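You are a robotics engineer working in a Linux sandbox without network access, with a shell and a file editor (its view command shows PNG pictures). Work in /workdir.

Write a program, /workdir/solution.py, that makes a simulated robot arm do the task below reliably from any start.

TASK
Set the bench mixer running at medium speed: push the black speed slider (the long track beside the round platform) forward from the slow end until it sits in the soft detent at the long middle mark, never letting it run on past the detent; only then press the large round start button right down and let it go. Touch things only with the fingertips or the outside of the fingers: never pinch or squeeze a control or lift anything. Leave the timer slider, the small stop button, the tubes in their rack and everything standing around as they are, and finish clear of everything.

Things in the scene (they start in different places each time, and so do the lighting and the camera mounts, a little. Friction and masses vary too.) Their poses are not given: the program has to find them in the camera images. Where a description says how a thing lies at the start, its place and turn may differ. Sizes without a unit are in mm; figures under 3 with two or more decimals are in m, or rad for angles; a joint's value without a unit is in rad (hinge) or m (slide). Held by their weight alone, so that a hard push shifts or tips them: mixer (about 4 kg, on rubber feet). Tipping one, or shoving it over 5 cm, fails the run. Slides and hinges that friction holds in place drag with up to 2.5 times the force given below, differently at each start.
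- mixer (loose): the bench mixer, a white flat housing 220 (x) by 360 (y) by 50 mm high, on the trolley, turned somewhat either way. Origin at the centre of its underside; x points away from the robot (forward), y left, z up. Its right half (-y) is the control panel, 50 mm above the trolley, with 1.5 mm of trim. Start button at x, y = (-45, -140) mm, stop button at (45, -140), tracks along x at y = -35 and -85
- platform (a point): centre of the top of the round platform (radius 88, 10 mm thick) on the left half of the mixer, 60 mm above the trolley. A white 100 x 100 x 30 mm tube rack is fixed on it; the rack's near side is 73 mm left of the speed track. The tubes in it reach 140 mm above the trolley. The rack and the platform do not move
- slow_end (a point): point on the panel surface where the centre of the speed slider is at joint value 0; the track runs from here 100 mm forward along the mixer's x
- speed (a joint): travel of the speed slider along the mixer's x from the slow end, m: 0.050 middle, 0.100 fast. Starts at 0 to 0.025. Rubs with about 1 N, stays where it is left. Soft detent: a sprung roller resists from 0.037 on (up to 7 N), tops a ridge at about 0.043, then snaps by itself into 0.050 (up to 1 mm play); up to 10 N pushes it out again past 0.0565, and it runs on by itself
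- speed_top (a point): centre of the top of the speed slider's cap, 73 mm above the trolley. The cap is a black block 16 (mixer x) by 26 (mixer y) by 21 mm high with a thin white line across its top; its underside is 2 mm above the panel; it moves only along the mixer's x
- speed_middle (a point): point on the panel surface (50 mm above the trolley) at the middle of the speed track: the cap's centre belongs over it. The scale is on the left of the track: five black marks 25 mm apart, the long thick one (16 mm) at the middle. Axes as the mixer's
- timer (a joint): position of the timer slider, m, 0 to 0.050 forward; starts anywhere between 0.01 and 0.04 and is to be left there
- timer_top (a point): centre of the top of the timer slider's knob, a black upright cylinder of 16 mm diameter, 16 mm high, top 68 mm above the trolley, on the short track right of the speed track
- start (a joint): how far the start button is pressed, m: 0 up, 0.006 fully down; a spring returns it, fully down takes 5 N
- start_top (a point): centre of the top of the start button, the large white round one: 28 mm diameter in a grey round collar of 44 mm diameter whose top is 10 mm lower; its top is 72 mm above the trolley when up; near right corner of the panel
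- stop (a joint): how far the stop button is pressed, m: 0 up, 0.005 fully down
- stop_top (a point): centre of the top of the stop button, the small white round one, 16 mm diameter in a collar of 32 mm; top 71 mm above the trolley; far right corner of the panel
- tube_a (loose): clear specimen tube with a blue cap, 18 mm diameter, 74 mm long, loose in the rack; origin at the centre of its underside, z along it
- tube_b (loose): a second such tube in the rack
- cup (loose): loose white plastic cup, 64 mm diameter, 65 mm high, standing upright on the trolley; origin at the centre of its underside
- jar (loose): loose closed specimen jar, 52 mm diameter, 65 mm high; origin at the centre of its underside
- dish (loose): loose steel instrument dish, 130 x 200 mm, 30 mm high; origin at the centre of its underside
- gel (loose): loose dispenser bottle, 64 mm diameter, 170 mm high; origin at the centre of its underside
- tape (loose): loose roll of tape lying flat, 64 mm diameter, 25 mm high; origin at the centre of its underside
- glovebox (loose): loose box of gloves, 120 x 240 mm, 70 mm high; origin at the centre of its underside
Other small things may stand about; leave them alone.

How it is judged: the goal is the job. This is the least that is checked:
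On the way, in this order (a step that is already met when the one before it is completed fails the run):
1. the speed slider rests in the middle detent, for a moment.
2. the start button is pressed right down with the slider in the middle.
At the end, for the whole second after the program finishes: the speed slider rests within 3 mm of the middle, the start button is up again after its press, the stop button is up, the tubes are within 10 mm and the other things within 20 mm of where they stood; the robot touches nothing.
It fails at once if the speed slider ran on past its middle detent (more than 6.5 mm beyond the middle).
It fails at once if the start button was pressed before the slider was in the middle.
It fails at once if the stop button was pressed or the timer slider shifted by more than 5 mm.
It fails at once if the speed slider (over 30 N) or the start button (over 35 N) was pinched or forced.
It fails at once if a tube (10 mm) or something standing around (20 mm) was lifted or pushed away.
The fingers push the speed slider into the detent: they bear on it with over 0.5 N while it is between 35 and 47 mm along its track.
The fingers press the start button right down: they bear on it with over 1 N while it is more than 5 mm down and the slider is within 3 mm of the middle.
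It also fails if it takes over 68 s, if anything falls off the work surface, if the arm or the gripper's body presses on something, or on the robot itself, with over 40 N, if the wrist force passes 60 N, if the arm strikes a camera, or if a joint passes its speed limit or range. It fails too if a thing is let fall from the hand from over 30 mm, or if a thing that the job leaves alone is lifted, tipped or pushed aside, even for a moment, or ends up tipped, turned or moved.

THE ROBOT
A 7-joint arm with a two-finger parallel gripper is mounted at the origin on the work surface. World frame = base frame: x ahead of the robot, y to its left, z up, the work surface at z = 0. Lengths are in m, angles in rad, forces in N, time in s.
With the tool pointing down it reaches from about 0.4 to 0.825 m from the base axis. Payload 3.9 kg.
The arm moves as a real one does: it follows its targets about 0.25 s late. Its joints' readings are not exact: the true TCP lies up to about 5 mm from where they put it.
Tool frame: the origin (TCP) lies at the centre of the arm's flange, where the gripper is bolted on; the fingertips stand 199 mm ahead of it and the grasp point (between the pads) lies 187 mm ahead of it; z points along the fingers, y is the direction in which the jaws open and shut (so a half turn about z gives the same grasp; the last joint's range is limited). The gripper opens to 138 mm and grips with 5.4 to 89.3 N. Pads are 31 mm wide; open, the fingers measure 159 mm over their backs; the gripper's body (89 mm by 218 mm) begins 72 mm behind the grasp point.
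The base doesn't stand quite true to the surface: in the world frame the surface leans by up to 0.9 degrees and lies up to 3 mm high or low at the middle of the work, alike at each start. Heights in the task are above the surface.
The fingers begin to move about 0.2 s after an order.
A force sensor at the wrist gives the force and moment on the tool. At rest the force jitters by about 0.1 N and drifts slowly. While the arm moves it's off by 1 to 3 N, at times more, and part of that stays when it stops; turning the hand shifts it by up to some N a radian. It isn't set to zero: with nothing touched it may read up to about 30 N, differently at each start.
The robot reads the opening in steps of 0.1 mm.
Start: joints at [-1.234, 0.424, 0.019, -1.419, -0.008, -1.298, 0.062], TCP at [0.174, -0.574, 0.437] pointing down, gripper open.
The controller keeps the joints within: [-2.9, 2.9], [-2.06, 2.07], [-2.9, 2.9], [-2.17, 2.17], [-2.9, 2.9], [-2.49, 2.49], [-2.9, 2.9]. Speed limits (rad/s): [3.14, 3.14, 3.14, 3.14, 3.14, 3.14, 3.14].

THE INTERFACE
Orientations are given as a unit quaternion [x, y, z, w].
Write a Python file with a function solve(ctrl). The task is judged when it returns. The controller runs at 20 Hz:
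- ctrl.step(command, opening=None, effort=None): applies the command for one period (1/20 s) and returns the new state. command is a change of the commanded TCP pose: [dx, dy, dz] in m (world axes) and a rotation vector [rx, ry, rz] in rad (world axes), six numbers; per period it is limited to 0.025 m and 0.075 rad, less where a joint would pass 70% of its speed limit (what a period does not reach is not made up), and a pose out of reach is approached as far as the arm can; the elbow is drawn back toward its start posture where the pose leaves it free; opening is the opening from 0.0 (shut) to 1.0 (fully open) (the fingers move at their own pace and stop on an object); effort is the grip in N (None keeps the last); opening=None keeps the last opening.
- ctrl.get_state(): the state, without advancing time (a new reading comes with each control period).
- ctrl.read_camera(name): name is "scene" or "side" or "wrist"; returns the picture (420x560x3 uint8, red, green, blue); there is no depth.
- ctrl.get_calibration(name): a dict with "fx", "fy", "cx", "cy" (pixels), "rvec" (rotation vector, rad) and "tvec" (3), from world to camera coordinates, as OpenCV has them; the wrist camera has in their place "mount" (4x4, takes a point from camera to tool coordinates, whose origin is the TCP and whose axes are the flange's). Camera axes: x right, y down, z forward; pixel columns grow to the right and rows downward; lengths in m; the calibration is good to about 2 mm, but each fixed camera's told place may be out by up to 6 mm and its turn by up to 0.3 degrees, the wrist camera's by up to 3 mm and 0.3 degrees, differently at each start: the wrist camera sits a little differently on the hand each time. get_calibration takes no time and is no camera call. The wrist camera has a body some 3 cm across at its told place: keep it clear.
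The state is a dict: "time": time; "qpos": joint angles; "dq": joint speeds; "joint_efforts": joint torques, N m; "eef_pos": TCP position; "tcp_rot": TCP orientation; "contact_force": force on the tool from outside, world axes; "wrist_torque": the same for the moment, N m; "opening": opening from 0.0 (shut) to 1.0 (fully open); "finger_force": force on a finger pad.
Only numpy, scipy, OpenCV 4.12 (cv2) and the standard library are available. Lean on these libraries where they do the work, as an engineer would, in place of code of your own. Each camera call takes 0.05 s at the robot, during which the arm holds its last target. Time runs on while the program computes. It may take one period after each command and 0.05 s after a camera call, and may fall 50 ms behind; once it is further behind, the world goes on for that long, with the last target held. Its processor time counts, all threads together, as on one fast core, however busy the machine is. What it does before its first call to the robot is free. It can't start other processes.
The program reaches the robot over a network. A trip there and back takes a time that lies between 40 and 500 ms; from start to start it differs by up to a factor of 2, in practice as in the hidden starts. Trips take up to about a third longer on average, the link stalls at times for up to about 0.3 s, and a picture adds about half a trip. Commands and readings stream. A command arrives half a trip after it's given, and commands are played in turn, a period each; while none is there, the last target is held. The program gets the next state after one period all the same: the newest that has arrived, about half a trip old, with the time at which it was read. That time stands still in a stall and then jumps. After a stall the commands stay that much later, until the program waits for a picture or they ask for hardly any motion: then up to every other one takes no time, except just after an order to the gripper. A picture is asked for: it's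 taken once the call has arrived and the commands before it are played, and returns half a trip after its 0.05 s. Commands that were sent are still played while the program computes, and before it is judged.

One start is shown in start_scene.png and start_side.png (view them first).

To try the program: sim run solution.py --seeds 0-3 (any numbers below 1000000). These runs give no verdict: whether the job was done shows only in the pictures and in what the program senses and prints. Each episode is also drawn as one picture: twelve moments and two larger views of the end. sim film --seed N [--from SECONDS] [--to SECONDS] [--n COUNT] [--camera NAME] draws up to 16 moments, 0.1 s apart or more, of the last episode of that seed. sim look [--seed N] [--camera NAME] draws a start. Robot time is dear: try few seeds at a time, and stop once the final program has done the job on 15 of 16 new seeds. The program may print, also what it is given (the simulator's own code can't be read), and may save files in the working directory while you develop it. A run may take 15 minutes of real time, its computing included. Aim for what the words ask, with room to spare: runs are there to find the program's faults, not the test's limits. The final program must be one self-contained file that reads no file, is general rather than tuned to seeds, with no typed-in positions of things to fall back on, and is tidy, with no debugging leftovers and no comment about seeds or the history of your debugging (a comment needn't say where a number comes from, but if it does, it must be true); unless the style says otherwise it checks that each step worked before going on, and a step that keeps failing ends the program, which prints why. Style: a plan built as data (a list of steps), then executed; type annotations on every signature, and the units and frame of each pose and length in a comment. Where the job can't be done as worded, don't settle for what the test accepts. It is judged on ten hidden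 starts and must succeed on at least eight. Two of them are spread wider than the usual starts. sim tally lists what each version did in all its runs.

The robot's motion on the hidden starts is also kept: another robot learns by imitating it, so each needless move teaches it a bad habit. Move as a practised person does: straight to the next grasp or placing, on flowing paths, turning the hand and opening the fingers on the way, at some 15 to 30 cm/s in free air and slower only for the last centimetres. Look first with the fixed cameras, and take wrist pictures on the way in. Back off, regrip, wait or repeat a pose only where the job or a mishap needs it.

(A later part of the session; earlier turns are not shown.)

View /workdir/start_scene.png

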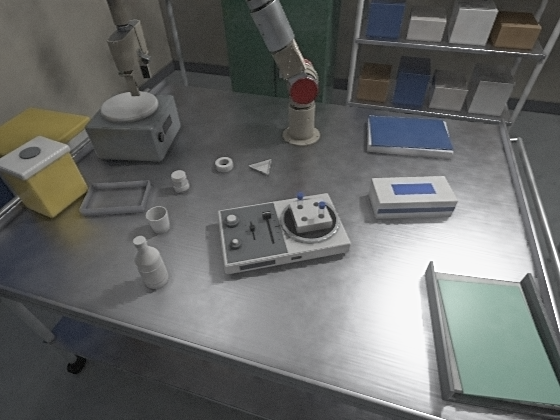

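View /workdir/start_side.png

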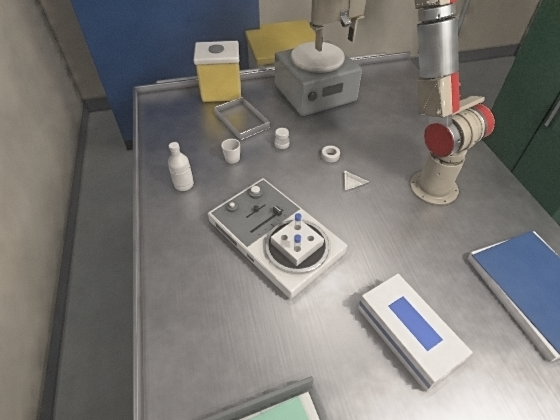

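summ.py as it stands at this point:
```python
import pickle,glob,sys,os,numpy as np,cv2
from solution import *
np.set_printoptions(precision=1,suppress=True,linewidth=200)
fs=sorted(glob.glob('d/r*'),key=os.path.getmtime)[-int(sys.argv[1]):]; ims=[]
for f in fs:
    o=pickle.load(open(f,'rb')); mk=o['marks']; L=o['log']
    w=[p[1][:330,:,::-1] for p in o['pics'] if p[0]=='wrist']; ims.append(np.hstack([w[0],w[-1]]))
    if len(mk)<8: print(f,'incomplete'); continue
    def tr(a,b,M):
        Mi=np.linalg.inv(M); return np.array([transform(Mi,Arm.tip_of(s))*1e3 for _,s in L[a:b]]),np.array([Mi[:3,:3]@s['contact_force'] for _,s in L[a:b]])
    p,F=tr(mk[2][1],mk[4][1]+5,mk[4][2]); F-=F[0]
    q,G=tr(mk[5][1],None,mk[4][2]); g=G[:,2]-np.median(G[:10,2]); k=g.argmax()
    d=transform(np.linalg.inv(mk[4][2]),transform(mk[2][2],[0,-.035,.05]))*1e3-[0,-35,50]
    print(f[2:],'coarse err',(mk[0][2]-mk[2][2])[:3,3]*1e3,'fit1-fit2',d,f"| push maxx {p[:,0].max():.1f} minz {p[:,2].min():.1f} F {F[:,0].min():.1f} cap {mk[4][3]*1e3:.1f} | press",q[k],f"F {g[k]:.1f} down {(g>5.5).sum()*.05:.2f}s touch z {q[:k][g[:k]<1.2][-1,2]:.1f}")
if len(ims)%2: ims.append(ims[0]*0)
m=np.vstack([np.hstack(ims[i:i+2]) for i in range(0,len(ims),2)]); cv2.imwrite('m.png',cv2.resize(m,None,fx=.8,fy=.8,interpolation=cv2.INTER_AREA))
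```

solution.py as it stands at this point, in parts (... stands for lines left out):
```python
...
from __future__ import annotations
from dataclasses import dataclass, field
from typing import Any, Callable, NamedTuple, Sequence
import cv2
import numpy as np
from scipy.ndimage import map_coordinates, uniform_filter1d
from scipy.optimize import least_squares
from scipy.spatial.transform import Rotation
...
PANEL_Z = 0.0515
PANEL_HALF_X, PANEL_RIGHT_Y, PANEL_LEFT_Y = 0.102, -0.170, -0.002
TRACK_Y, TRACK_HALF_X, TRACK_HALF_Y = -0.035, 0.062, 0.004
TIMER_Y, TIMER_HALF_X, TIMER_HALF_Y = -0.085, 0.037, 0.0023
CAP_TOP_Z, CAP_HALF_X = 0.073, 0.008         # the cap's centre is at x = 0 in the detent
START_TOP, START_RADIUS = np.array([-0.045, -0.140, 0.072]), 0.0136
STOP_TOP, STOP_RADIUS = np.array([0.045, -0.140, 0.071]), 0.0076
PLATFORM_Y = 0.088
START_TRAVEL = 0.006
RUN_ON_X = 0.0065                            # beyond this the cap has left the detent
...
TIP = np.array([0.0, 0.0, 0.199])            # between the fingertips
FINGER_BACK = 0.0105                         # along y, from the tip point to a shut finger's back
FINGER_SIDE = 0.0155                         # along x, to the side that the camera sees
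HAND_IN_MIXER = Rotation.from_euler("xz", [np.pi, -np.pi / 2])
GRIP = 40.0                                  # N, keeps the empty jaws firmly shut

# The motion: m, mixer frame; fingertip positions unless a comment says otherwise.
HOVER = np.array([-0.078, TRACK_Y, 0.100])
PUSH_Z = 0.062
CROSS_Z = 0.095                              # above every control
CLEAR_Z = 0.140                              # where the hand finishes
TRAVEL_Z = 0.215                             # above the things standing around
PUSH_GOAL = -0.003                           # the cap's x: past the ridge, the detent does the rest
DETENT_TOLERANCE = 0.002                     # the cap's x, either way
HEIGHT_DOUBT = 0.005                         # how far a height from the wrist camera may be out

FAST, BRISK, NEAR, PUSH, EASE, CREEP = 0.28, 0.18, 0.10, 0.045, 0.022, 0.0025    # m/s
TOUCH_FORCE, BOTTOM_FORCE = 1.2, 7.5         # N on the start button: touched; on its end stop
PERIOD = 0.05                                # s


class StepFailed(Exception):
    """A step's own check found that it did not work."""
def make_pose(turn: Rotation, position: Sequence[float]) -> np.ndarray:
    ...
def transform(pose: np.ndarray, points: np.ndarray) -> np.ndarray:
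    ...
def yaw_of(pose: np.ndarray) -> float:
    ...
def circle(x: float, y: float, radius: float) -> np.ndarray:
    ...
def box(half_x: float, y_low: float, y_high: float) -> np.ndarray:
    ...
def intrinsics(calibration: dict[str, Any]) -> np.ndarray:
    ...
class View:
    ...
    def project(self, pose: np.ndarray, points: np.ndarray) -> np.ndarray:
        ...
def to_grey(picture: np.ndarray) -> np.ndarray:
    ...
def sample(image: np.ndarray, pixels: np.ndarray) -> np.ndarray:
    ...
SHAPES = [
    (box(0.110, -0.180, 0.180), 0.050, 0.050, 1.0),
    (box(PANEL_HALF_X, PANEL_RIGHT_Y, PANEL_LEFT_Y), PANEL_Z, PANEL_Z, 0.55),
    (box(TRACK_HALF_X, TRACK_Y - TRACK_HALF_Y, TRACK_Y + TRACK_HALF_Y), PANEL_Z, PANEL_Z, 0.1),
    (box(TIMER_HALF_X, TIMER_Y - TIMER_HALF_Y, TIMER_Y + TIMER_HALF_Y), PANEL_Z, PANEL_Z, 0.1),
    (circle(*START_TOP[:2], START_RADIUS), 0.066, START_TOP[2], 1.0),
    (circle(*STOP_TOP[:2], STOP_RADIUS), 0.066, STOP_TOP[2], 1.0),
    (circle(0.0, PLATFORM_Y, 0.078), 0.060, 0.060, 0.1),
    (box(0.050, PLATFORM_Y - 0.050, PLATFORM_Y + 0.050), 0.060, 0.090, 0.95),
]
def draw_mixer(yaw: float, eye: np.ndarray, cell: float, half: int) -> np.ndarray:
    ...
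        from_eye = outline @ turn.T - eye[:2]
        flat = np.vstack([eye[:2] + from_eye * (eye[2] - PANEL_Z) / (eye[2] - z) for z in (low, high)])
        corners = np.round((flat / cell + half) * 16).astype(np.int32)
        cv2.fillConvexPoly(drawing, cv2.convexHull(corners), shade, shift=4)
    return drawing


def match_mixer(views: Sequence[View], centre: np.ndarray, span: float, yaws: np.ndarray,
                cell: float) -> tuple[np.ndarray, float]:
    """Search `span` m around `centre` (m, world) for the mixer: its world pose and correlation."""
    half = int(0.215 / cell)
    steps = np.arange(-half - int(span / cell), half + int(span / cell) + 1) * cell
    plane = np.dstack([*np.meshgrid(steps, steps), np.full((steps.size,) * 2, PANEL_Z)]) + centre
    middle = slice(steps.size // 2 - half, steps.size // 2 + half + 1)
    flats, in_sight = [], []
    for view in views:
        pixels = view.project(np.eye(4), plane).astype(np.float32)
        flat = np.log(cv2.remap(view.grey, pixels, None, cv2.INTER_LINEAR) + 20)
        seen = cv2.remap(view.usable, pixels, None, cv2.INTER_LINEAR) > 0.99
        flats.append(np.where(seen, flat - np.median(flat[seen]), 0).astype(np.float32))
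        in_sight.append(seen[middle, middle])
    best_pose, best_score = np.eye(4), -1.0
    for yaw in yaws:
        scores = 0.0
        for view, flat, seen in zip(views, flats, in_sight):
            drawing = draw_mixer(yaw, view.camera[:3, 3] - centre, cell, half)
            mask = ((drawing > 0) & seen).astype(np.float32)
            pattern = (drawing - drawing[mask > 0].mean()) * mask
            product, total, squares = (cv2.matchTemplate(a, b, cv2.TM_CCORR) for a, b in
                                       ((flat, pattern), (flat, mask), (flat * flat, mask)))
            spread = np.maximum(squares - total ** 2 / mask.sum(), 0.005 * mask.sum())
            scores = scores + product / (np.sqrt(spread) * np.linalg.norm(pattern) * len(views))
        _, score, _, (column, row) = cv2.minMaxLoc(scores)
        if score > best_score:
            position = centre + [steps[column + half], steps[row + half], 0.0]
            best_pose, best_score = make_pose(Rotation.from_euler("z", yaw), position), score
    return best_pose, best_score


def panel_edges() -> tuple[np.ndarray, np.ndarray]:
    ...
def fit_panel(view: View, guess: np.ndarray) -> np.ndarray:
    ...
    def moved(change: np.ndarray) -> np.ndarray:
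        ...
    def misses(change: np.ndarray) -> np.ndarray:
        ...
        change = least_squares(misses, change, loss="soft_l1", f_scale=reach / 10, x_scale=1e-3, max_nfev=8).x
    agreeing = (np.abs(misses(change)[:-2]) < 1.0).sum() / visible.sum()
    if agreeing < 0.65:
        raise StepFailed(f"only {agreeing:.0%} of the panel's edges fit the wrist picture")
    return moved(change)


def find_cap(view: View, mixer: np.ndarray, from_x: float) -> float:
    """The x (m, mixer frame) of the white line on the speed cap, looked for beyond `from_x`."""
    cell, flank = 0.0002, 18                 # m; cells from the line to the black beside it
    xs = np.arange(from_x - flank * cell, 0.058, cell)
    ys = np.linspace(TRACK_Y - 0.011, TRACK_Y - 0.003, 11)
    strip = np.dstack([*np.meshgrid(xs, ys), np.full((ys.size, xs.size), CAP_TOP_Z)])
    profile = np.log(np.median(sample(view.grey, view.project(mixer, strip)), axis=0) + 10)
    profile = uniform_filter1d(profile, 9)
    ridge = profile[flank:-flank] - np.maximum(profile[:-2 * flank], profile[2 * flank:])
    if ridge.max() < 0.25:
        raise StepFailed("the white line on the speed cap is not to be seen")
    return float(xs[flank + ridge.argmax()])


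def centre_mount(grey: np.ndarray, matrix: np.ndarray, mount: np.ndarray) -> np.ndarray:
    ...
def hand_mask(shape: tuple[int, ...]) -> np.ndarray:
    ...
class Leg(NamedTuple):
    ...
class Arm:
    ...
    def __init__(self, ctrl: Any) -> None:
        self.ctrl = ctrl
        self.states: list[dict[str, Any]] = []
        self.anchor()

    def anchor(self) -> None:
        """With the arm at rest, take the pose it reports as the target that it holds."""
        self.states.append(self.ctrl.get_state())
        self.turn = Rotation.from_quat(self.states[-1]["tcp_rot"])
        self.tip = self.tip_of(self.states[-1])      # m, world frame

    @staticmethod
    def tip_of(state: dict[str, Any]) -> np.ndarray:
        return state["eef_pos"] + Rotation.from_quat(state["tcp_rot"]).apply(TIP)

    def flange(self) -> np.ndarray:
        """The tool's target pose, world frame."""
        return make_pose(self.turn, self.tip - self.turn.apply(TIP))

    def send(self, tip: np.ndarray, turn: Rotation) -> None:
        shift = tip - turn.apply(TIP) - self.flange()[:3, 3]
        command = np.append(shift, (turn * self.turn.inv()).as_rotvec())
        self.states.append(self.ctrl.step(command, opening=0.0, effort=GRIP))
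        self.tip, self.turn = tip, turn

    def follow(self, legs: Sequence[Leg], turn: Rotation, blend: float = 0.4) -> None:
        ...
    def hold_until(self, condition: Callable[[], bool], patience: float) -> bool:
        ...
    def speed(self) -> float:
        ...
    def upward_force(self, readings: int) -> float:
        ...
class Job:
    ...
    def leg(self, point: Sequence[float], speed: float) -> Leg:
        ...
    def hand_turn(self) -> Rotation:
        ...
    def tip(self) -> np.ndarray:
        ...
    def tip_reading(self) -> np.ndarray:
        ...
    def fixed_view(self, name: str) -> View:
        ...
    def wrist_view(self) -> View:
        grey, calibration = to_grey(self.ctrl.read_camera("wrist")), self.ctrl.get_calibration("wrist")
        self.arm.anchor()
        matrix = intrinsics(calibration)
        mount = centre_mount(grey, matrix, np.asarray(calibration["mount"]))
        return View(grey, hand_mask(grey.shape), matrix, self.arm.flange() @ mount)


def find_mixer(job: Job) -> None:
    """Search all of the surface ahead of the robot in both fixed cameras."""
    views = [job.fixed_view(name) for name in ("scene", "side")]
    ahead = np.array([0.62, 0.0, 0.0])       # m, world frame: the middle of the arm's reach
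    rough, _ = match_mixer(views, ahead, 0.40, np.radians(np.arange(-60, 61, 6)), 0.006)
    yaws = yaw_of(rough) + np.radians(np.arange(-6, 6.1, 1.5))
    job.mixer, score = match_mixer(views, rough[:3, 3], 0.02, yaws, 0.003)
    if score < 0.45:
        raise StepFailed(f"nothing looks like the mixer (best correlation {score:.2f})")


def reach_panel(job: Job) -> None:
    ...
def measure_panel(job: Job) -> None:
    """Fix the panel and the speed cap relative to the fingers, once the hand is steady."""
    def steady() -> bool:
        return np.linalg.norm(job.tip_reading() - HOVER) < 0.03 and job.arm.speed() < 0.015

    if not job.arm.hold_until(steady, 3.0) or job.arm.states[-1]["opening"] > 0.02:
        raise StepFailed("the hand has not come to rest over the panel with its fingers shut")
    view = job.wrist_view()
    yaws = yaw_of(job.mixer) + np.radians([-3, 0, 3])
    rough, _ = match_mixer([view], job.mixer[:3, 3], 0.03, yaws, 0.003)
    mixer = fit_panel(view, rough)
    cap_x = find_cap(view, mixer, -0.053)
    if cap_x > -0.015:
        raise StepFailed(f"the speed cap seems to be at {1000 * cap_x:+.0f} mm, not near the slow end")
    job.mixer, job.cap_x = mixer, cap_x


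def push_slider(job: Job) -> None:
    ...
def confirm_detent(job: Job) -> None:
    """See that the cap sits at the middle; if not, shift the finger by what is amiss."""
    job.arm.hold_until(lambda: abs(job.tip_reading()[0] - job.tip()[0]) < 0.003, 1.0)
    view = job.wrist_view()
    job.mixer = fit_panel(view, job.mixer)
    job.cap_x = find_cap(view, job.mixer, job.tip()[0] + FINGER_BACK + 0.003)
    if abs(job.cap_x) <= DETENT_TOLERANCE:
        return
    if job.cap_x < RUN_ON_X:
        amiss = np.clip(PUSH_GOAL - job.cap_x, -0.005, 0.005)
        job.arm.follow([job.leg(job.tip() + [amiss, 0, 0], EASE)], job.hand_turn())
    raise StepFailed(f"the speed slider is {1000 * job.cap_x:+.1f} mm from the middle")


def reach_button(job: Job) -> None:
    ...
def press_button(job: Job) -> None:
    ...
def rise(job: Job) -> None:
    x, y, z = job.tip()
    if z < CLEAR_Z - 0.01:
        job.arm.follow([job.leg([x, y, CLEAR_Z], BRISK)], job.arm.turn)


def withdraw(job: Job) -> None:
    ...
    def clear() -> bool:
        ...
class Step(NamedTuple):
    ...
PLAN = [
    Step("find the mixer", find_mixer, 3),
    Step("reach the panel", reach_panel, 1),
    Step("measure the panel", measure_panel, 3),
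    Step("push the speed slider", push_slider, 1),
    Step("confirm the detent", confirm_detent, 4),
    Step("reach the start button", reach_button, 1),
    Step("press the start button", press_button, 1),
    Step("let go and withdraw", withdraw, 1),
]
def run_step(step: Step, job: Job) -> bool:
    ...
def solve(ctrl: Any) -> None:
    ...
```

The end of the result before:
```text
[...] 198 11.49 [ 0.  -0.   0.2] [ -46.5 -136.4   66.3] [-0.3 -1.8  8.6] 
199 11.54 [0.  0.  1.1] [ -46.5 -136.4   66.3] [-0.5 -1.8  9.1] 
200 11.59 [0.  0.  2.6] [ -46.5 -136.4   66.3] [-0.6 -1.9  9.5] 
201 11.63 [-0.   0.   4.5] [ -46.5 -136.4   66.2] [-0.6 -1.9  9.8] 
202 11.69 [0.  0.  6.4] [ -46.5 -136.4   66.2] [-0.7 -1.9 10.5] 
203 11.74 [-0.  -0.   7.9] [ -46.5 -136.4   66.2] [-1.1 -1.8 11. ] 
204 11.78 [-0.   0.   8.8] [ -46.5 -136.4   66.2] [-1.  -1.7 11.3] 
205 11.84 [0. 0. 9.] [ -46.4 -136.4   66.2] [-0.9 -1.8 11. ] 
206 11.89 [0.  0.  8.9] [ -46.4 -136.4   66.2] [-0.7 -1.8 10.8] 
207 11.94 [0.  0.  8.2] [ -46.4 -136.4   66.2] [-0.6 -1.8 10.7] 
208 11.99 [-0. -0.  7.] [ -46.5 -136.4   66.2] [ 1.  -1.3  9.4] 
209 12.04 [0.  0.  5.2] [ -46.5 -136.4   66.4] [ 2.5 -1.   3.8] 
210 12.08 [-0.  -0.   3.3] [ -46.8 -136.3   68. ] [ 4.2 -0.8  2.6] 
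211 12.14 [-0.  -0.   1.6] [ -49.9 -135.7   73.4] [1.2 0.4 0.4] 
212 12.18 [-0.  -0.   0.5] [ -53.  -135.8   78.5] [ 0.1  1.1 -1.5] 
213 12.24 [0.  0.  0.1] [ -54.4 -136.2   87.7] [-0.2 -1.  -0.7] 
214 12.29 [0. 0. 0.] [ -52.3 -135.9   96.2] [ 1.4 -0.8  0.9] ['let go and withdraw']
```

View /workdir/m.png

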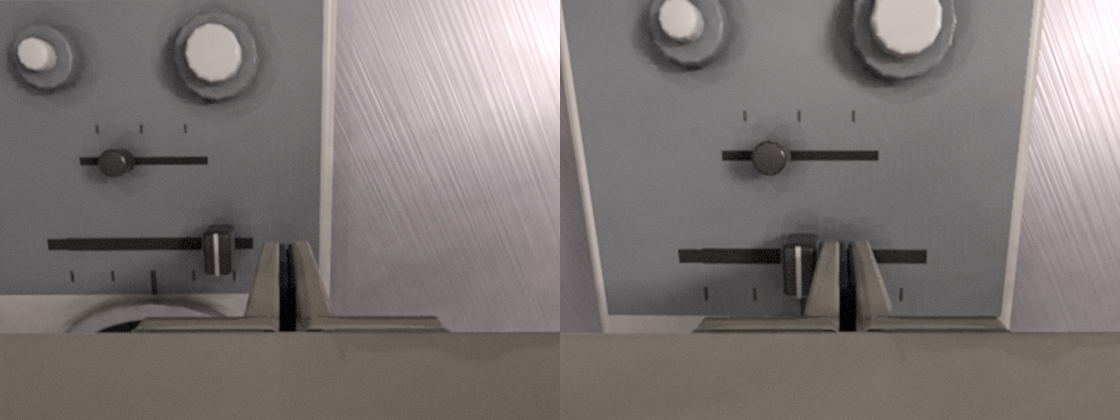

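```bash
cd /workdir; cat > pp.py <<'E'
import pickle,sys,numpy as np
from solution import *
np.set_printoptions(precision=1,suppress=True,linewidth=200)
for f in sys.argv[1:]:
    o=pickle.load(open(f,'rb')); mk=o['marks']; L=o['log']; M=mk[2][2]; Mi=np.linalg.inv(M); print(f)
    cum=np.cumsum([c for c,_ in L],0)
    for pic,k in zip([p for p in o['pics'] if p[0]=='wrist'],(mk[2][1],mk[4][1])):
        for j in list(range(k-14,k+8)):
            s=L[j][1]
            if j==k:
                g=to_grey(pic[1]);K=intrinsics(o['cal']['wrist']);m=centre_mount(g,K,o['cal']['wrist']['mount']); st=pic[3]
                T=make_pose(Rotation.from_quat(st['tcp_rot']),st['eef_pos']); X=fit_panel(View(g,hand_mask(g.shape),K,T@m),M)
                print('   PIC',f"{st['time']:.2f}",transform(Mi,Arm.tip_of(st))*1e3,'seen tip',transform(np.linalg.inv(X),Arm.tip_of(st))*1e3,np.degrees(Rotation.from_matrix(X[:3,:3]).as_rotvec()))
            if j%2==0: print(j,f"{s['time']:.2f}",transform(Mi,Arm.tip_of(s))*1e3,'flange-cmd',Mi[:3,:3]@(s['eef_pos']-cum[j,:3]-[.174,-.574,.437])*1e3,(s['qpos'][[0,2]]*1e3))
E
python3 pp.py d/r22359634.pkl d/r22359641.pkl
```

```text
d/r22359634.pkl
80 4.86 [-82.8 -33.5 113. ] flange-cmd [ 0.9 -1.2  5.3] [ 69.  176.8]
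82 4.95 [-82.3 -35.5 110.7] flange-cmd [ 1.7 -3.2  2.9] [ 69.9 170.3]
84 5.06 [-81.9 -38.3 109.3] flange-cmd [ 2.3 -5.8  1.5] [ 73. 160.]
86 5.16 [-83.4 -38.4 108.5] flange-cmd [ 1.4 -5.5  0.8] [ 79.3 152.6]
88 5.26 [-85.  -35.2 107.8] flange-cmd [ 0.2 -2.6  0.1] [ 85.8 150. ]
90 5.37 [-86.1 -30.9 107.2] flange-cmd [-1.   1.2 -0.6] [ 93.7 147.7]
92 5.47 [-87.2 -29.2 106.8] flange-cmd [-2.   3.  -0.9] [101.5 141.5]
   PIC 5.96 [-84.  -35.6 107.5] seen tip [-84.  -35.6 107.6] [ -0.2   0.7 -11.2]
94 5.99 [-83.6 -36.5 107.6] flange-cmd [ 1.2 -4.1  0. ] [107.9 114.3]
96 6.11 [-84.  -35.  107.8] flange-cmd [ 0.9 -2.8  2.2] [110.8 113.4]
98 6.20 [-84.4 -32.7 107.8] flange-cmd [ 0.6 -0.7  8.3] [114.2 113.5]
100 6.31 [-84.5 -31.8 107.9] flange-cmd [ 0.7  0.1 17.7] [115.8 113.3]
134 8.01 [-45.3 -29.   62.3] flange-cmd [-16.7   2.7   0.1] [128.3  68.2]
136 8.10 [-41.3 -29.2  62.4] flange-cmd [-14.9   2.4   0.1] [126.2  67.6]
138 8.20 [-37.  -29.9  62.3] flange-cmd [-12.9   1.6   0.1] [123.5  66.8]
140 8.30 [-34.  -30.9  62.4] flange-cmd [-11.1   0.6   0.2] [120.6  66.1]
142 8.41 [-32.  -31.4  62.2] flange-cmd [-9.2  0.2 -0. ] [119.6  65.1]
144 8.50 [-27.8 -31.7  62.3] flange-cmd [-6.  -0.2  0.1] [118.2  64. ]
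146 8.61 [-24.1 -33.2  62.8] flange-cmd [-2.6 -1.7  0.6] [115.2  62.9]
   PIC 9.03 [-21.1 -33.8  62.5] seen tip [-18.  -41.4  63. ] [ -0.3   0.7 -10.2]
148 9.14 [-21.1 -31.9  62.6] flange-cmd [ 1.4 -0.5 -0.7] [117.7  58.6]
150 9.24 [-21.8 -31.6  62.4] flange-cmd [ 4.4  0.7 -6.9] [119.1  58. ]
152 9.33 [-21.2 -31.   62.6] flange-cmd [ 11.5   3.6 -18.1] [119.6  58. ]
154 9.44 [-21.2 -30.7  62.7] flange-cmd [ 17.6  11.6 -27.6] [120.2  57.8]
d/r22359641.pkl
70 4.29 [-78.2 -34.6 117.8] flange-cmd [-0.1  0.7 11.2] [-78.9 109. ]
72 4.38 [-77.3 -36.9 112.7] flange-cmd [ 1.  -1.2  6.1] [-78.7 104.1]
74 4.48 [-76.  -40.2 109.9] flange-cmd [ 2.4 -4.1  3.2] [-80.4  99.4]
76 4.59 [-76.3 -41.6 108.5] flange-cmd [ 2.4 -5.1  1.8] [-76.7  92.1]
78 4.68 [-78.3 -38.2 107.6] flange-cmd [ 0.9 -2.1  1. ] [-71.5  92. ]
80 4.78 [-79.3 -35.5 107.1] flange-cmd [-0.1  0.5  0.5] [-64.5  88.7]
82 4.88 [-79.8 -34.7 106.8] flange-cmd [-0.6  1.3  0.1] [-60.3  84.8]
   PIC 5.28 [-79.8 -37.5 105.8] seen tip [-79.9 -37.5 105.8] [  0.2  -0.  -26.7]
84 5.38 [-80.1 -37.2 105.8] flange-cmd [-0.6 -1.  -0.2] [-53.5  70.2]
86 5.47 [-80.3 -37.  105.7] flange-cmd [-1.  -1.   3.7] [-52.5  69.3]
88 5.58 [-80.4 -36.8 105.7] flange-cmd [-1.6 -1.4 11.6] [-51.9  68.9]
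90 5.68 [-80.2 -36.7 105.7] flange-cmd [-2.2 -1.8 21.3] [-51.2  68.1]
120 7.18 [-41.1 -32.9  62.9] flange-cmd [-14.5   0.8   0.1] [-58.9  46.6]
122 7.28 [-36.8 -33.   62.9] flange-cmd [-12.5   0.5   0.1] [-62.2  46.7]
124 7.38 [-33.1 -33.4  62.9] flange-cmd [-10.9   0.1   0.1] [-64.6  46.1]
126 7.48 [-30.  -33.8  63. ] flange-cmd [-9.  -0.4  0.2] [-67.   45.8]
128 7.57 [-29.1 -34.1  62.8] flange-cmd [-7.9 -0.5  0. ] [-67.9  45.4]
130 7.67 [-26.9 -32.9  62.5] flange-cmd [-5.9  0.7 -0.3] [-66.9  44.9]
132 7.78 [-23.9 -31.2  62.8] flange-cmd [-3.5  2.2  0. ] [-66.1  44.6]
   PIC 8.19 [-18.3 -37.7  63.3] seen tip [-20.7 -32.1  63.1] [ -0.2   0.1 -27. ]
134 8.29 [-18.9 -36.4  63.1] flange-cmd [ 2.  -2.5 -0.7] [-73.8  40.5]
136 8.39 [-19.1 -36.   63.1] flange-cmd [ 4.9  0.2 -6.7] [-73.3  40.5]
138 8.48 [-19.2 -35.9  63. ] flange-cmd [ 10.5   5.8 -18. ] [-72.8  40.3]
140 8.59 [-19.9 -34.9  63. ] flange-cmd [ 15.4  16.9 -27.7] [-71.   40.4]
```

```bash
cd /workdir; python3 - <<'E'
s=open('solution.py').read()
def rep(a,b):
    global s
    assert s.count(a)==1,a
    s=s.replace(a,b)
rep("PUSH_GOAL = -0.003  ","PUSH_GOAL = -0.0035 ")
rep("0.022, 0.0025 ","0.022, 0.0035 ")
rep('''        self.states: list[dict[str, Any]] = []
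''','''        self.states: list[dict[str, Any]] = [ctrl.get_state()]
''')
rep('''take the pose it reports as the target that it holds."""
        self.states.append(self.ctrl.get_state())
''','''take the pose it last reported as the target that it holds."""
''')
rep('''    def flange(self) -> np.ndarray:
        """The tool's target pose, world frame."""
        return make_pose(self.turn, self.tip - self.turn.apply(TIP))

''','')
rep('''        shift = tip - turn.apply(TIP) - self.flange()[:3, 3]
''','''        """Move the target to `tip` (m) and `turn`, both in the world frame, in one period."""
        shift = (tip - turn.apply(TIP)) - (self.tip - self.turn.apply(TIP))
''')
rep('''        self.arm.anchor()
        matrix''','''        state = self.ctrl.get_state()
        self.arm.states.append(state)
        flange = make_pose(Rotation.from_quat(state["tcp_rot"]), state["eef_pos"])
        matrix''')
rep("self.arm.flange() @ mount","flange @ mount")
rep('''    view = job.wrist_view()
    yaws''','''    view = job.wrist_view()
    job.arm.anchor()
    yaws''')
rep('''abs(job.tip_reading()[0] - job.tip()[0]) < 0.003, 1.0)
    view = job.wrist_view()
    job.mixer = fit_panel(view, job.mixer)
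    job.cap_x = find_cap(view, job.mixer, job.tip()[0] + FINGER_BACK + 0.003)
''','''abs(job.tip_reading()[0] - job.tip()[0]) < 0.0025, 0.8)
    view = job.wrist_view()
    seen = locate_panel(view, job.mixer)     # for this picture only: the hand may still be swaying
    finger_x = transform(np.linalg.inv(seen), job.arm.tip_of(job.arm.states[-1]))[0] + FINGER_BACK
    job.cap_x = find_cap(view, seen, finger_x + 0.003)
''')
rep('''    yaws = yaw_of(job.mixer) + np.radians([-3, 0, 3])
    rough, _ = match_mixer([view], job.mixer[:3, 3], 0.03, yaws, 0.003)
    mixer = fit_panel(view, rough)
''','''    mixer = locate_panel(view, job.mixer)
''')
rep('''def find_cap(''','''def locate_panel(view: View, expected: np.ndarray) -> np.ndarray:
    """The mixer's world pose from a wrist picture, within 0.03 m of the expected one."""
    yaws = yaw_of(expected) + np.radians([-3, 0, 3])
    rough, _ = match_mixer([view], expected[:3, 3], 0.03, yaws, 0.003)
    return fit_panel(view, rough)


def find_cap(''')
rep('''        job.arm.follow([job.leg([x, y, CLEAR_Z], BRISK)], job.arm.turn)''','''        job.arm.follow([job.leg([x, y, z + 0.008], PUSH), job.leg([x, y, CLEAR_Z], BRISK)], job.arm.turn)''')
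rep("if z < CLEAR_Z - 0.01:","if z < CLEAR_Z - 0.02:")
open('solution.py','w').write(s)
E
mkdir -p lk; for s in $(seq 100 139); do for c in scene side; do f=$(sim look --seed $s --camera $c | awk '{print $2}'); mv $f lk/${s}_$c.png; done; done
cat > lk.py <<'E'
import pickle,glob,numpy as np,cv2
from solution import *
cals=[pickle.load(open(f,'rb'))['cal'] for f in glob.glob('d/r*')]
out=[]
for s in range(100,140):
    r=[]
    for n in('scene','side'):
        c=dict(cals[0][n]); rv=np.mean([k[n]['rvec'] for k in cals],0); tv=np.mean([k[n]['tvec'] for k in cals],0)
        im=cv2.imread(f'lk/{s}_{n}.png'); g=to_grey(im[...,::-1].copy()); v=View(g,np.ones_like(g),intrinsics(c),np.linalg.inv(make_pose(Rotation.from_rotvec(rv),tv)))
        a,s0=match_mixer([v],np.array([.62,0,0]),.4,np.radians(np.arange(-60,61,6)),.006)
        b,sc=match_mixer([v],a[:3,3],.02,yaw_of(a)+np.radians(np.arange(-6,6.1,1.5)),.003)
        r+=[*np.round(b[:2,3],2),round(np.degrees(yaw_of(b))),round(sc,2)]
        u=v.project(b,np.array([0,0,.05])).astype(int); P=v.project(b,np.c_[box(.11,-.18,.18),[.05]*4]); cv2.polylines(im,[P.astype(np.int32)],True,(0,0,255))
        out.append(cv2.getRectSubPix(im,(180,150),(float(u[0]),float(u[1]))))
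    print(s,*r)
cv2.imwrite('m.png',np.vstack([np.hstack(out[i:i+10]) for i in range(0,80,10)]))
E
python3 lk.py
```

View /workdir/m.png

```text
100 0.59 -0.02 -5 0.67 0.56 0.01 -8 0.77
101 1.0 -0.18 56 0.42 0.49 0.01 6 0.65
102 0.51 0.09 15 0.68 0.52 0.09 16 0.64
103 0.53 -0.05 -16 0.69 0.53 -0.05 -15 0.8
104 0.54 0.07 -14 0.68 0.55 0.04 -12 0.7
105 0.55 0.07 -18 0.72 0.55 0.05 -16 0.82
106 0.66 0.1 -18 0.77 0.65 0.1 -20 0.84
107 0.53 0.02 12 0.72 0.55 0.01 12 0.77
108 0.65 0.13 -3 0.8 0.64 0.11 -2 0.81
109 0.64 0.21 8 0.59 0.65 0.2 12 0.59
110 0.62 0.19 20 0.73 0.6 0.19 16 0.56
111 0.55 -0.01 -15 0.64 0.55 -0.01 -15 0.76
112 0.58 0.14 -14 0.83 0.58 0.12 -12 0.79
113 0.57 0.06 -9 0.59 0.54 0.03 -9 0.81
114 0.59 0.02 3 0.75 0.6 0.0 2 0.83
115 0.58 0.03 15 0.75 0.54 -0.0 14 0.79
116 0.64 0.09 3 0.74 0.65 0.1 3 0.82
117 0.66 -0.01 -18 0.72 0.66 0.01 -18 0.62
118 0.49 0.09 -14 0.71 0.49 0.05 -9 0.84
119 0.52 0.2 -27 0.59 0.53 0.16 -24 0.75
120 0.63 0.15 -2 0.65 0.64 0.13 -2 0.79
121 0.51 0.13 -12 0.77 0.48 0.12 -8 0.75
122 0.53 0.13 -22 0.82 0.52 0.13 -22 0.8
123 0.6 -0.07 -30 0.74 0.58 -0.09 -32 0.83
124 0.52 0.05 5 0.7 0.51 0.02 3 0.59
125 0.69 0.12 -5 0.72 0.68 0.09 -5 0.86
126 0.59 0.17 22 0.78 0.6 0.15 22 0.75
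127 0.54 0.07 7 0.73 0.5 0.07 8 0.78
128 0.6 0.2 -15 0.68 0.62 0.18 -12 0.81
129 1.0 -0.16 56 0.38 0.48 0.05 24 0.71
130 0.52 0.05 -16 0.72 0.52 0.05 -14 0.72
131 0.46 -0.41 0 0.51 0.59 -0.02 -21 0.61
132 0.58 -0.01 9 0.8 0.62 0.03 10 0.76
133 0.54 0.02 -14 0.74 0.53 -0.04 -10 0.86
134 0.53 0.01 21 0.65 0.53 0.0 22 0.61
135 0.61 0.03 -2 0.7 0.6 0.02 -6 0.85
136 0.52 0.11 12 0.64 0.51 0.07 10 0.74
137 0.5 0.04 20 0.82 0.5 0.03 18 0.7
138 0.59 0.03 26 0.7 0.61 0.04 27 0.79
139 0.65 0.1 -16 0.73 0.67 0.08 -15 0.73
```

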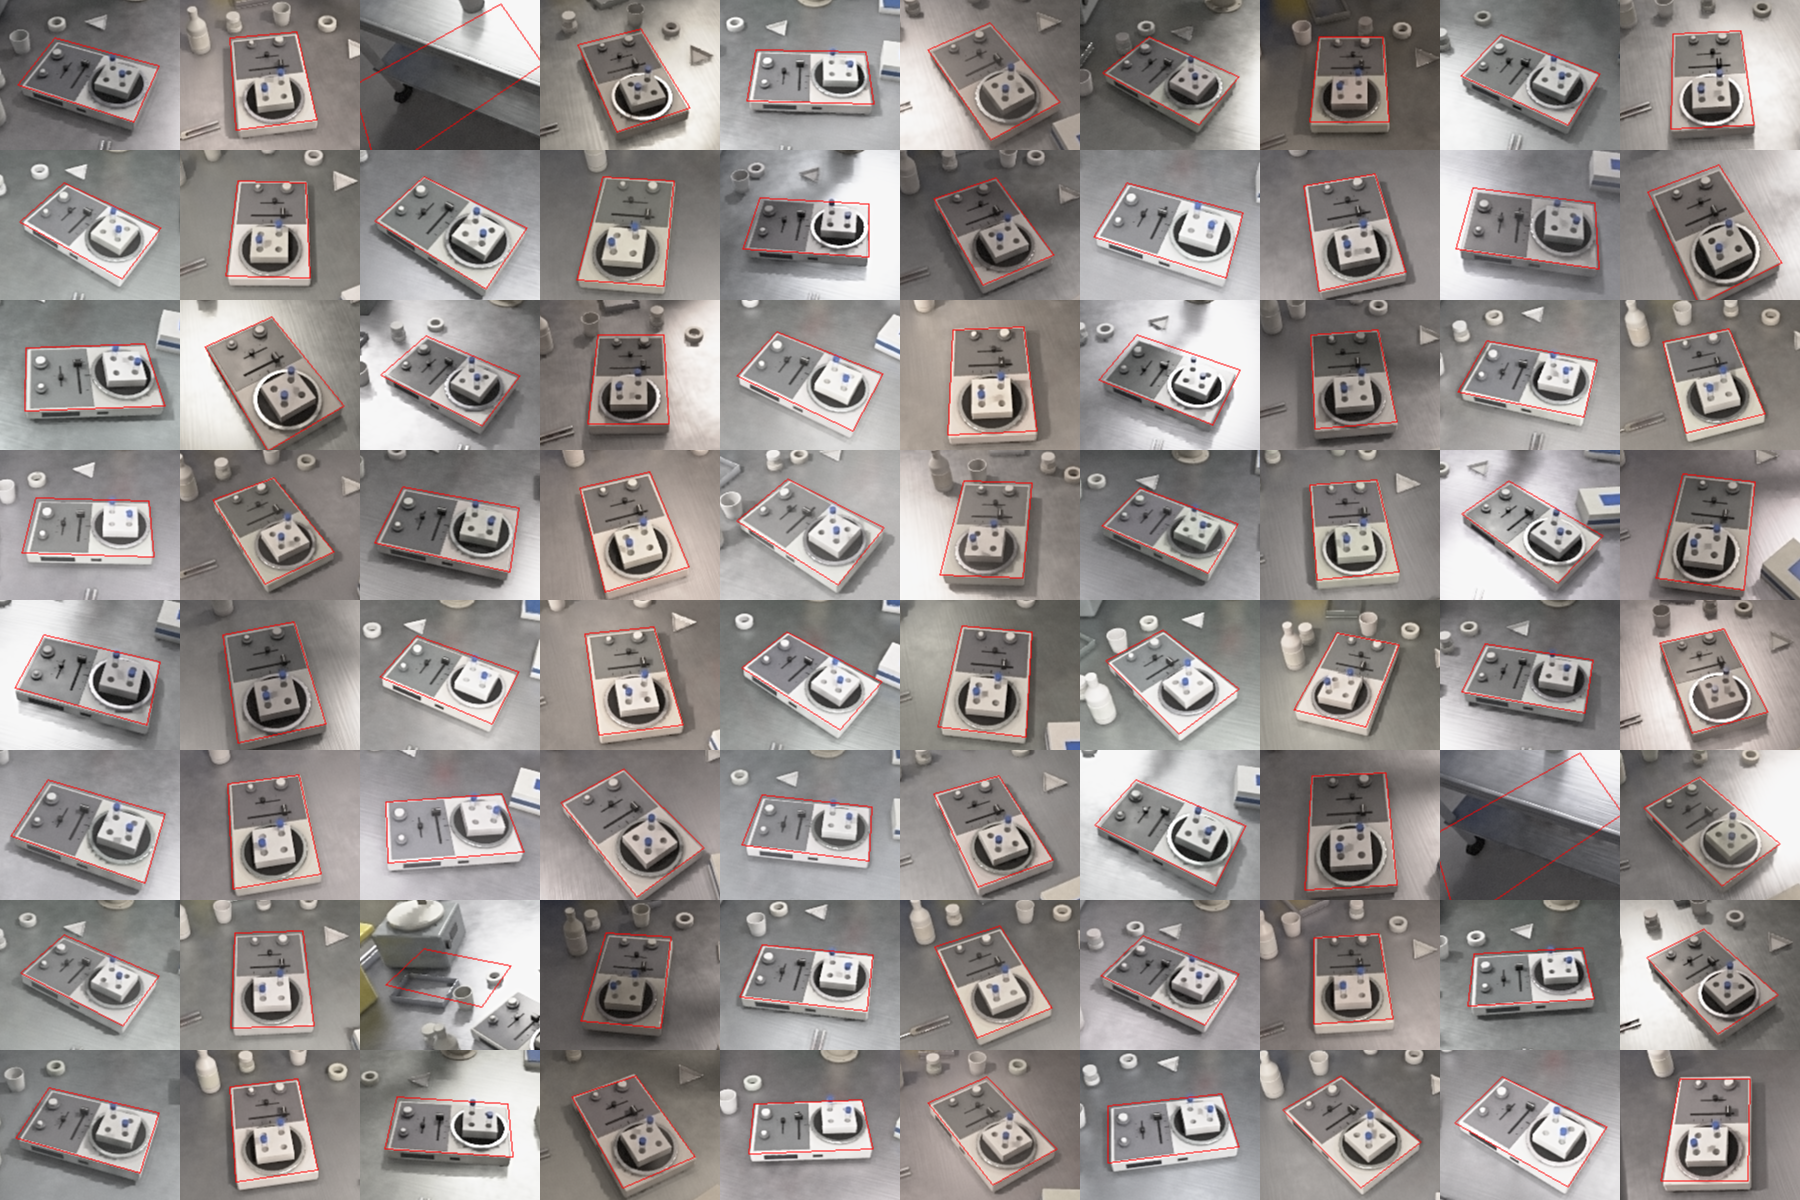

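```bash
cd /workdir; cp solution.py s_old.py; python3 - <<'E'
s=open('solution.py').read()
def rep(a,b):
    global s
    assert s.count(a)==1,a
    s=s.replace(a,b)
rep('''def match_mixer(''','''def detail(image: np.ndarray, mask: np.ndarray, cell: float) -> np.ndarray:
    """The masked image less its broad shading, so that glare and shadow count for little."""
    weight = mask.astype(np.float32)
    shading, cover = (cv2.GaussianBlur(layer, (0, 0), SIG / cell) for layer in (image * weight, weight))
    return (image - shading / np.maximum(cover, 1e-3)) * weight


def match_mixer(''')
rep("flats.append(np.where(seen, flat - np.median(flat[seen]), 0).astype(np.float32))","flats.append(detail(flat, seen, cell))")
rep('''            pattern = (drawing - drawing[mask > 0].mean()) * mask
            product, total, squares = (cv2.matchTemplate(a, b, cv2.TM_CCORR) for a, b in
                                       ((flat, pattern), (flat, mask), (flat * flat, mask)))
            spread = np.maximum(squares - total ** 2 / mask.sum(), 0.005 * mask.sum())
            scores = scores + product / (np.sqrt(spread) * np.linalg.norm(pattern) * len(views))
''','''            pattern = detail(drawing, mask, cell)
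            product = cv2.matchTemplate(flat, pattern, cv2.TM_CCORR)
            energy = np.maximum(cv2.matchTemplate(flat * flat, mask, cv2.TM_CCORR), 0.002 * mask.sum())
            scores = scores + product / (np.sqrt(energy) * np.linalg.norm(pattern) * len(views))
''')
open('s_new.py','w').write(s)
E
cat > lk2.py <<'E'
import pickle,glob,numpy as np,cv2,time
import s_new as S
from s_new import *
runs=[pickle.load(open(f,'rb')) for f in glob.glob('d/r*')]; cals=[r['cal'] for r in runs]
for sig in (.012,.02,.035):
  S.SIG=sig; R=[]
  for s in range(100,140):
    for n in('scene','side'):
        c=dict(cals[0][n]); rv=np.mean([k[n]['rvec'] for k in cals],0); tv=np.mean([k[n]['tvec'] for k in cals],0)
        im=cv2.imread(f'lk/{s}_{n}.png'); g=to_grey(im[...,::-1].copy()); v=View(g,np.ones_like(g),intrinsics(c),np.linalg.inv(make_pose(Rotation.from_rotvec(rv),tv)))
        a,s0=match_mixer([v],np.array([.62,0,0]),.4,np.radians(np.arange(-60,61,6)),.006)
        b,sc=match_mixer([v],a[:3,3],.02,yaw_of(a)+np.radians(np.arange(-6,6.1,1.5)),.003)
        P=v.project(b,np.c_[box(.11,-.18,.18),[.05]*4]); cv2.fillConvexPoly(g,P.astype(np.int32),float(np.median(g)))
        _,s1=match_mixer([v],np.array([.62,0,0]),.4,np.radians(np.arange(-60,61,6)),.006)
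        R.append((s0,sc,s1,s0-s1,*b[:2,3]))
  R=np.array(R); print(sig,'min',R.min(0).round(2),'med',np.median(R,0).round(2),'max',R.max(0).round(2),'disagree',(np.abs(R[::2,4:]-R[1::2,4:]).max(1)>.06).sum())
  e=[]
  for o in runs:
    for pic,k in zip([p for p in o['pics'] if p[0]=='wrist'],(0,2)):
        g=to_grey(pic[1]);K=intrinsics(o['cal']['wrist']);m=centre_mount(g,K,o['cal']['wrist']['mount']); st=pic[3]; M=o['marks'][k][2]
        v=View(g,hand_mask(g.shape),K,make_pose(Rotation.from_quat(st['tcp_rot']),st['eef_pos'])@m)
        r,sc=match_mixer([v],M[:3,3],.03,yaw_of(M)+np.radians([-3,0,3]),.003); X=fit_panel(v,r); p=panel_edges()[0]; u=v.project(X,p); ok=sample(v.usable,u)>.9
        e.append((round(sc,2),round(float(np.abs(v.project(r,p)-u)[ok].max()),1)))
  print(e)
E
python3 lk2.py
```

```text
0.012 min [ 0.23  0.26  0.19  0.01  0.48 -0.09] med [0.43 0.57 0.22 0.21 0.56 0.05] max [0.58 0.74 0.31 0.34 0.72 0.21] disagree 1
[(0.56, 9.0), (0.55, 10.6), (0.52, 5.5), (0.56, 3.2), (0.6, 5.9), (0.55, 5.0), (0.58, 6.3), (0.47, 10.4), (0.6, 9.8), (0.58, 5.7)]
0.02 min [ 0.33  0.35  0.22  0.06  0.48 -0.09] med [0.54 0.65 0.26 0.28 0.55 0.05] max [0.68 0.8  0.35 0.42 0.69 0.21] disagree 1
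[(0.58, 9.0), (0.57, 10.6), (0.53, 5.5), (0.54, 3.2), (0.62, 3.9), (0.58, 5.0), (0.6, 6.3), (0.5, 10.4), (0.63, 9.8), (0.59, 5.7)]
0.035 min [ 0.41  0.44  0.23  0.09  0.48 -0.09] med [0.61 0.7  0.28 0.33 0.55 0.05] max [0.74 0.84 0.35 0.48 0.69 0.21] disagree 1
[(0.56, 9.0), (0.56, 10.6), (0.5, 5.5), (0.47, 3.2), (0.6, 3.9), (0.57, 5.0), (0.57, 6.3), (0.48, 10.4), (0.6, 9.8), (0.56, 5.7)]
```

```bash
cd /workdir; sed -e 's|SIG / cell|0.035 / cell|' -e 's/if score < 0.45/if score < 0.38/' -e 's/np.radians(\[-3, 0, 3\])/np.radians(np.arange(-4.5, 4.6, 1.5))/' -e 's/0.03, yaws, 0.003)/0.03, yaws, 0.0025)/' s_new.py > solution.py
cat >> devtail.py <<'E'
def _after(job):
    job.arm.follow([job.leg(HOVER+[0.02,0,.02],BRISK)],job.hand_turn()); job.arm.hold_until(lambda:False,.5); job.wrist_view()
PLAN.append(Step('after',_after,1))
E
cat solution.py devtail.py > dev.py; sim run dev.py --seeds 101,129,131,109,123,138 | grep -v -e 'reach the' -e 'drawn' -e 'push the speed sli ' -e after -e 'let go'; python3 summ.py 6
```

View /workdir/m.png

```text
seed 101: ran (15.18 s, 0.2 s of it while the program computed)
  peaks (forces smoothed over 0.04 s; joint_speed as a share of its limit): {'wrist_N': 14.6, 'joint_speed': 0.25}
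  printed:
       0.68 find the mixer     mixer [509.  -6.   0.] yaw 6.0 cap nan tip [-390.3 -530.9  231.8]
       4.85 measure the panel  mixer [507.6   2.2  -0.6] yaw 6.7 cap -27.2 tip [-84.4 -38.2 104.6]
       7.33 confirm the detent mixer [507.6   2.2  -0.6] yaw 6.7 cap 0.5 tip [-22. -35.  62.]
      10.99 press the start bu mixer [507.6   2.2  -0.6] yaw 6.7 cap 0.5 tip [ -45.  -140.    64.2]
    Done: the mixer is set to medium speed and started.
    /workdir/d/r22380714.pkl
seed 129: ran (15.52 s, 0.22 s of it while the program computed)
  peaks (forces smoothed over 0.04 s; joint_speed as a share of its limit): {'wrist_N': 14.55, 'joint_speed': 0.2}
  printed:
       0.85 find the mixer     mixer [491.  39.   0.] yaw 27.0 cap nan tip [-559.  -404.   231.8]
       5.24 measure the panel  mixer [497.9  48.6  -2.2] yaw 26.9 cap -24.6 tip [-90.  -38.5 108.7]
       8.00 confirm the detent mixer [497.9  48.6  -2.2] yaw 26.9 cap 1.3 tip [-22. -35.  62.]
      11.20 press the start bu mixer [497.9  48.6  -2.2] yaw 26.9 cap 1.3 tip [ -45.  -140.    65.3]
    Done: the mixer is set to medium speed and started.
    /workdir/d/r22380753.pkl
seed 131: ran (14.87 s, 0.21 s of it while the program computed)
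  peaks (forces smoothed over 0.04 s; joint_speed as a share of its limit): {'wrist_N': 13.03, 'joint_speed': 0.29}
  printed:
       0.62 find the mixer     mixer [593. -15.   0.] yaw -21.0 cap nan tip [-188.4 -671.9  231.8]
       5.18 measure the panel  mixer [597.4 -18.8  -1.4] yaw -22.0 cap -34.0 tip [-87.5 -36.6 107. ]
       7.79 confirm the detent mixer [597.4 -18.8  -1.4] yaw -22.0 cap 1.1 tip [-22. -35.  62.]
      10.79 press the start bu mixer [597.4 -18.8  -1.4] yaw -22.0 cap 1.1 tip [ -45.  -140.    65.3]
    Done: the mixer is set to medium speed and started.
    /workdir/d/r22380671.pkl
seed 109: ran (16.52 s, 0.23 s of it while the program computed)
  peaks (forces smoothed over 0.04 s; joint_speed as a share of its limit): {'wrist_N': 12.35, 'joint_speed': 0.22}
  printed:
       0.80 find the mixer     mixer [638. 210.   0.] yaw 9.0 cap nan tip [-578.7 -702.9  231.8]
       6.22 measure the panel  mixer [640.3 200.9  -4.2] yaw 9.7 cap -25.6 tip [-83.1 -24.4 109.4]
       9.08 confirm the detent mixer [640.3 200.9  -4.2] yaw 9.7 cap -0.3 tip [-22. -35.  62.]
      12.23 press the start bu mixer [640.3 200.9  -4.2] yaw 9.7 cap -0.3 tip [ -45.  -140.    64.9]
    Done: the mixer is set to medium speed and started.
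    /workdir/d/r22380796.pkl
seed 123: ran (15.87 s, 0.2 s of it while the program computed)
  peaks (forces smoothed over 0.04 s; joint_speed as a share of its limit): {'wrist_N': 15.06, 'joint_speed': 0.32}
  printed:
       0.87 find the mixer     mixer [575. -63.   0.] yaw -33.0 cap nan tip [ -55.6 -646.3  231.8]
       5.16 measure the panel  mixer [577.  -60.2  -2.1] yaw -32.5 cap -27.8 tip [-84.2 -40.9 106.5]
       7.93 confirm the detent mixer [577.  -60.2  -2.1] yaw -32.5 cap -0.8 tip [-22. -35.  62.]
      11.47 press the start bu mixer [577.  -60.2  -2.1] yaw -32.5 cap -0.8 tip [ -45.  -140.    63.7]
    Done: the mixer is set to medium speed and started.
    /workdir/d/r22382027.pkl
seed 138: ran (16.07 s, 0.2 s of it while the program computed)
  peaks (forces smoothed over 0.04 s; joint_speed as a share of its limit): {'wrist_N': 11.29, 'joint_speed': 0.18}
  printed:
       0.70 find the mixer     mixer [590.  33.   0.] yaw 25.5 cap nan tip [-635.  -370.5  231.8]
       5.37 measure the panel  mixer [593.3  27.5  -2.5] yaw 24.7 cap -36.2 tip [-81.8 -30.6 107.8]
       8.36 confirm the detent mixer [593.3  27.5  -2.5] yaw 24.7 cap 1.1 tip [-22. -35.  62.]
      11.71 press the start bu mixer [593.3  27.5  -2.5] yaw 24.7 cap 1.1 tip [ -45.  -140.    63.8]
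    Done: the mixer is set to medium speed and started.
    /workdir/d/r22381976.pkl
6 run
r22380671.pkl coarse err [-4.4  3.8  1.4] fit1-fit2 [0. 0. 0.] | push maxx -19.8 minz 62.3 F -6.2 cap 1.1 | press [ -43.4 -137.8   68. ] F 13.0 down 0.80s touch z 74.7
r22380714.pkl coarse err [ 1.4 -8.2  0.6] fit1-fit2 [0. 0. 0.] | push maxx -19.0 minz 63.0 F -6.7 cap 0.5 | press [ -42.7 -142.3   67.8] F 14.9 down 0.80s touch z 74.1
r22380753.pkl coarse err [-6.9 -9.6  2.2] fit1-fit2 [-0. -0.  0.] | push maxx -20.0 minz 62.1 F -7.0 cap 1.3 | press [ -42.5 -142.2   68.3] F 14.6 down 0.85s touch z 74.9
r22380796.pkl coarse err [-2.3  9.1  4.2] fit1-fit2 [ 0.  0. -0.] | push maxx -21.4 minz 61.8 F -5.2 cap -0.3 | press [ -43.8 -139.7   67.6] F 12.9 down 0.90s touch z 73.9
r22381976.pkl coarse err [-3.3  5.5  2.5] fit1-fit2 [0. 0. 0.] | push maxx -19.1 minz 62.0 F -5.4 cap 1.1 | press [ -42.3 -140.    66.5] F 11.2 down 0.85s touch z 73.0
r22382027.pkl coarse err [-2.  -2.8  2.1] fit1-fit2 [-0.  0.  0.] | push maxx -18.7 minz 62.7 F -6.8 cap -0.8 | press [ -42.6 -139.1   67. ] F 15.2 down 0.85s touch z 73.5
```

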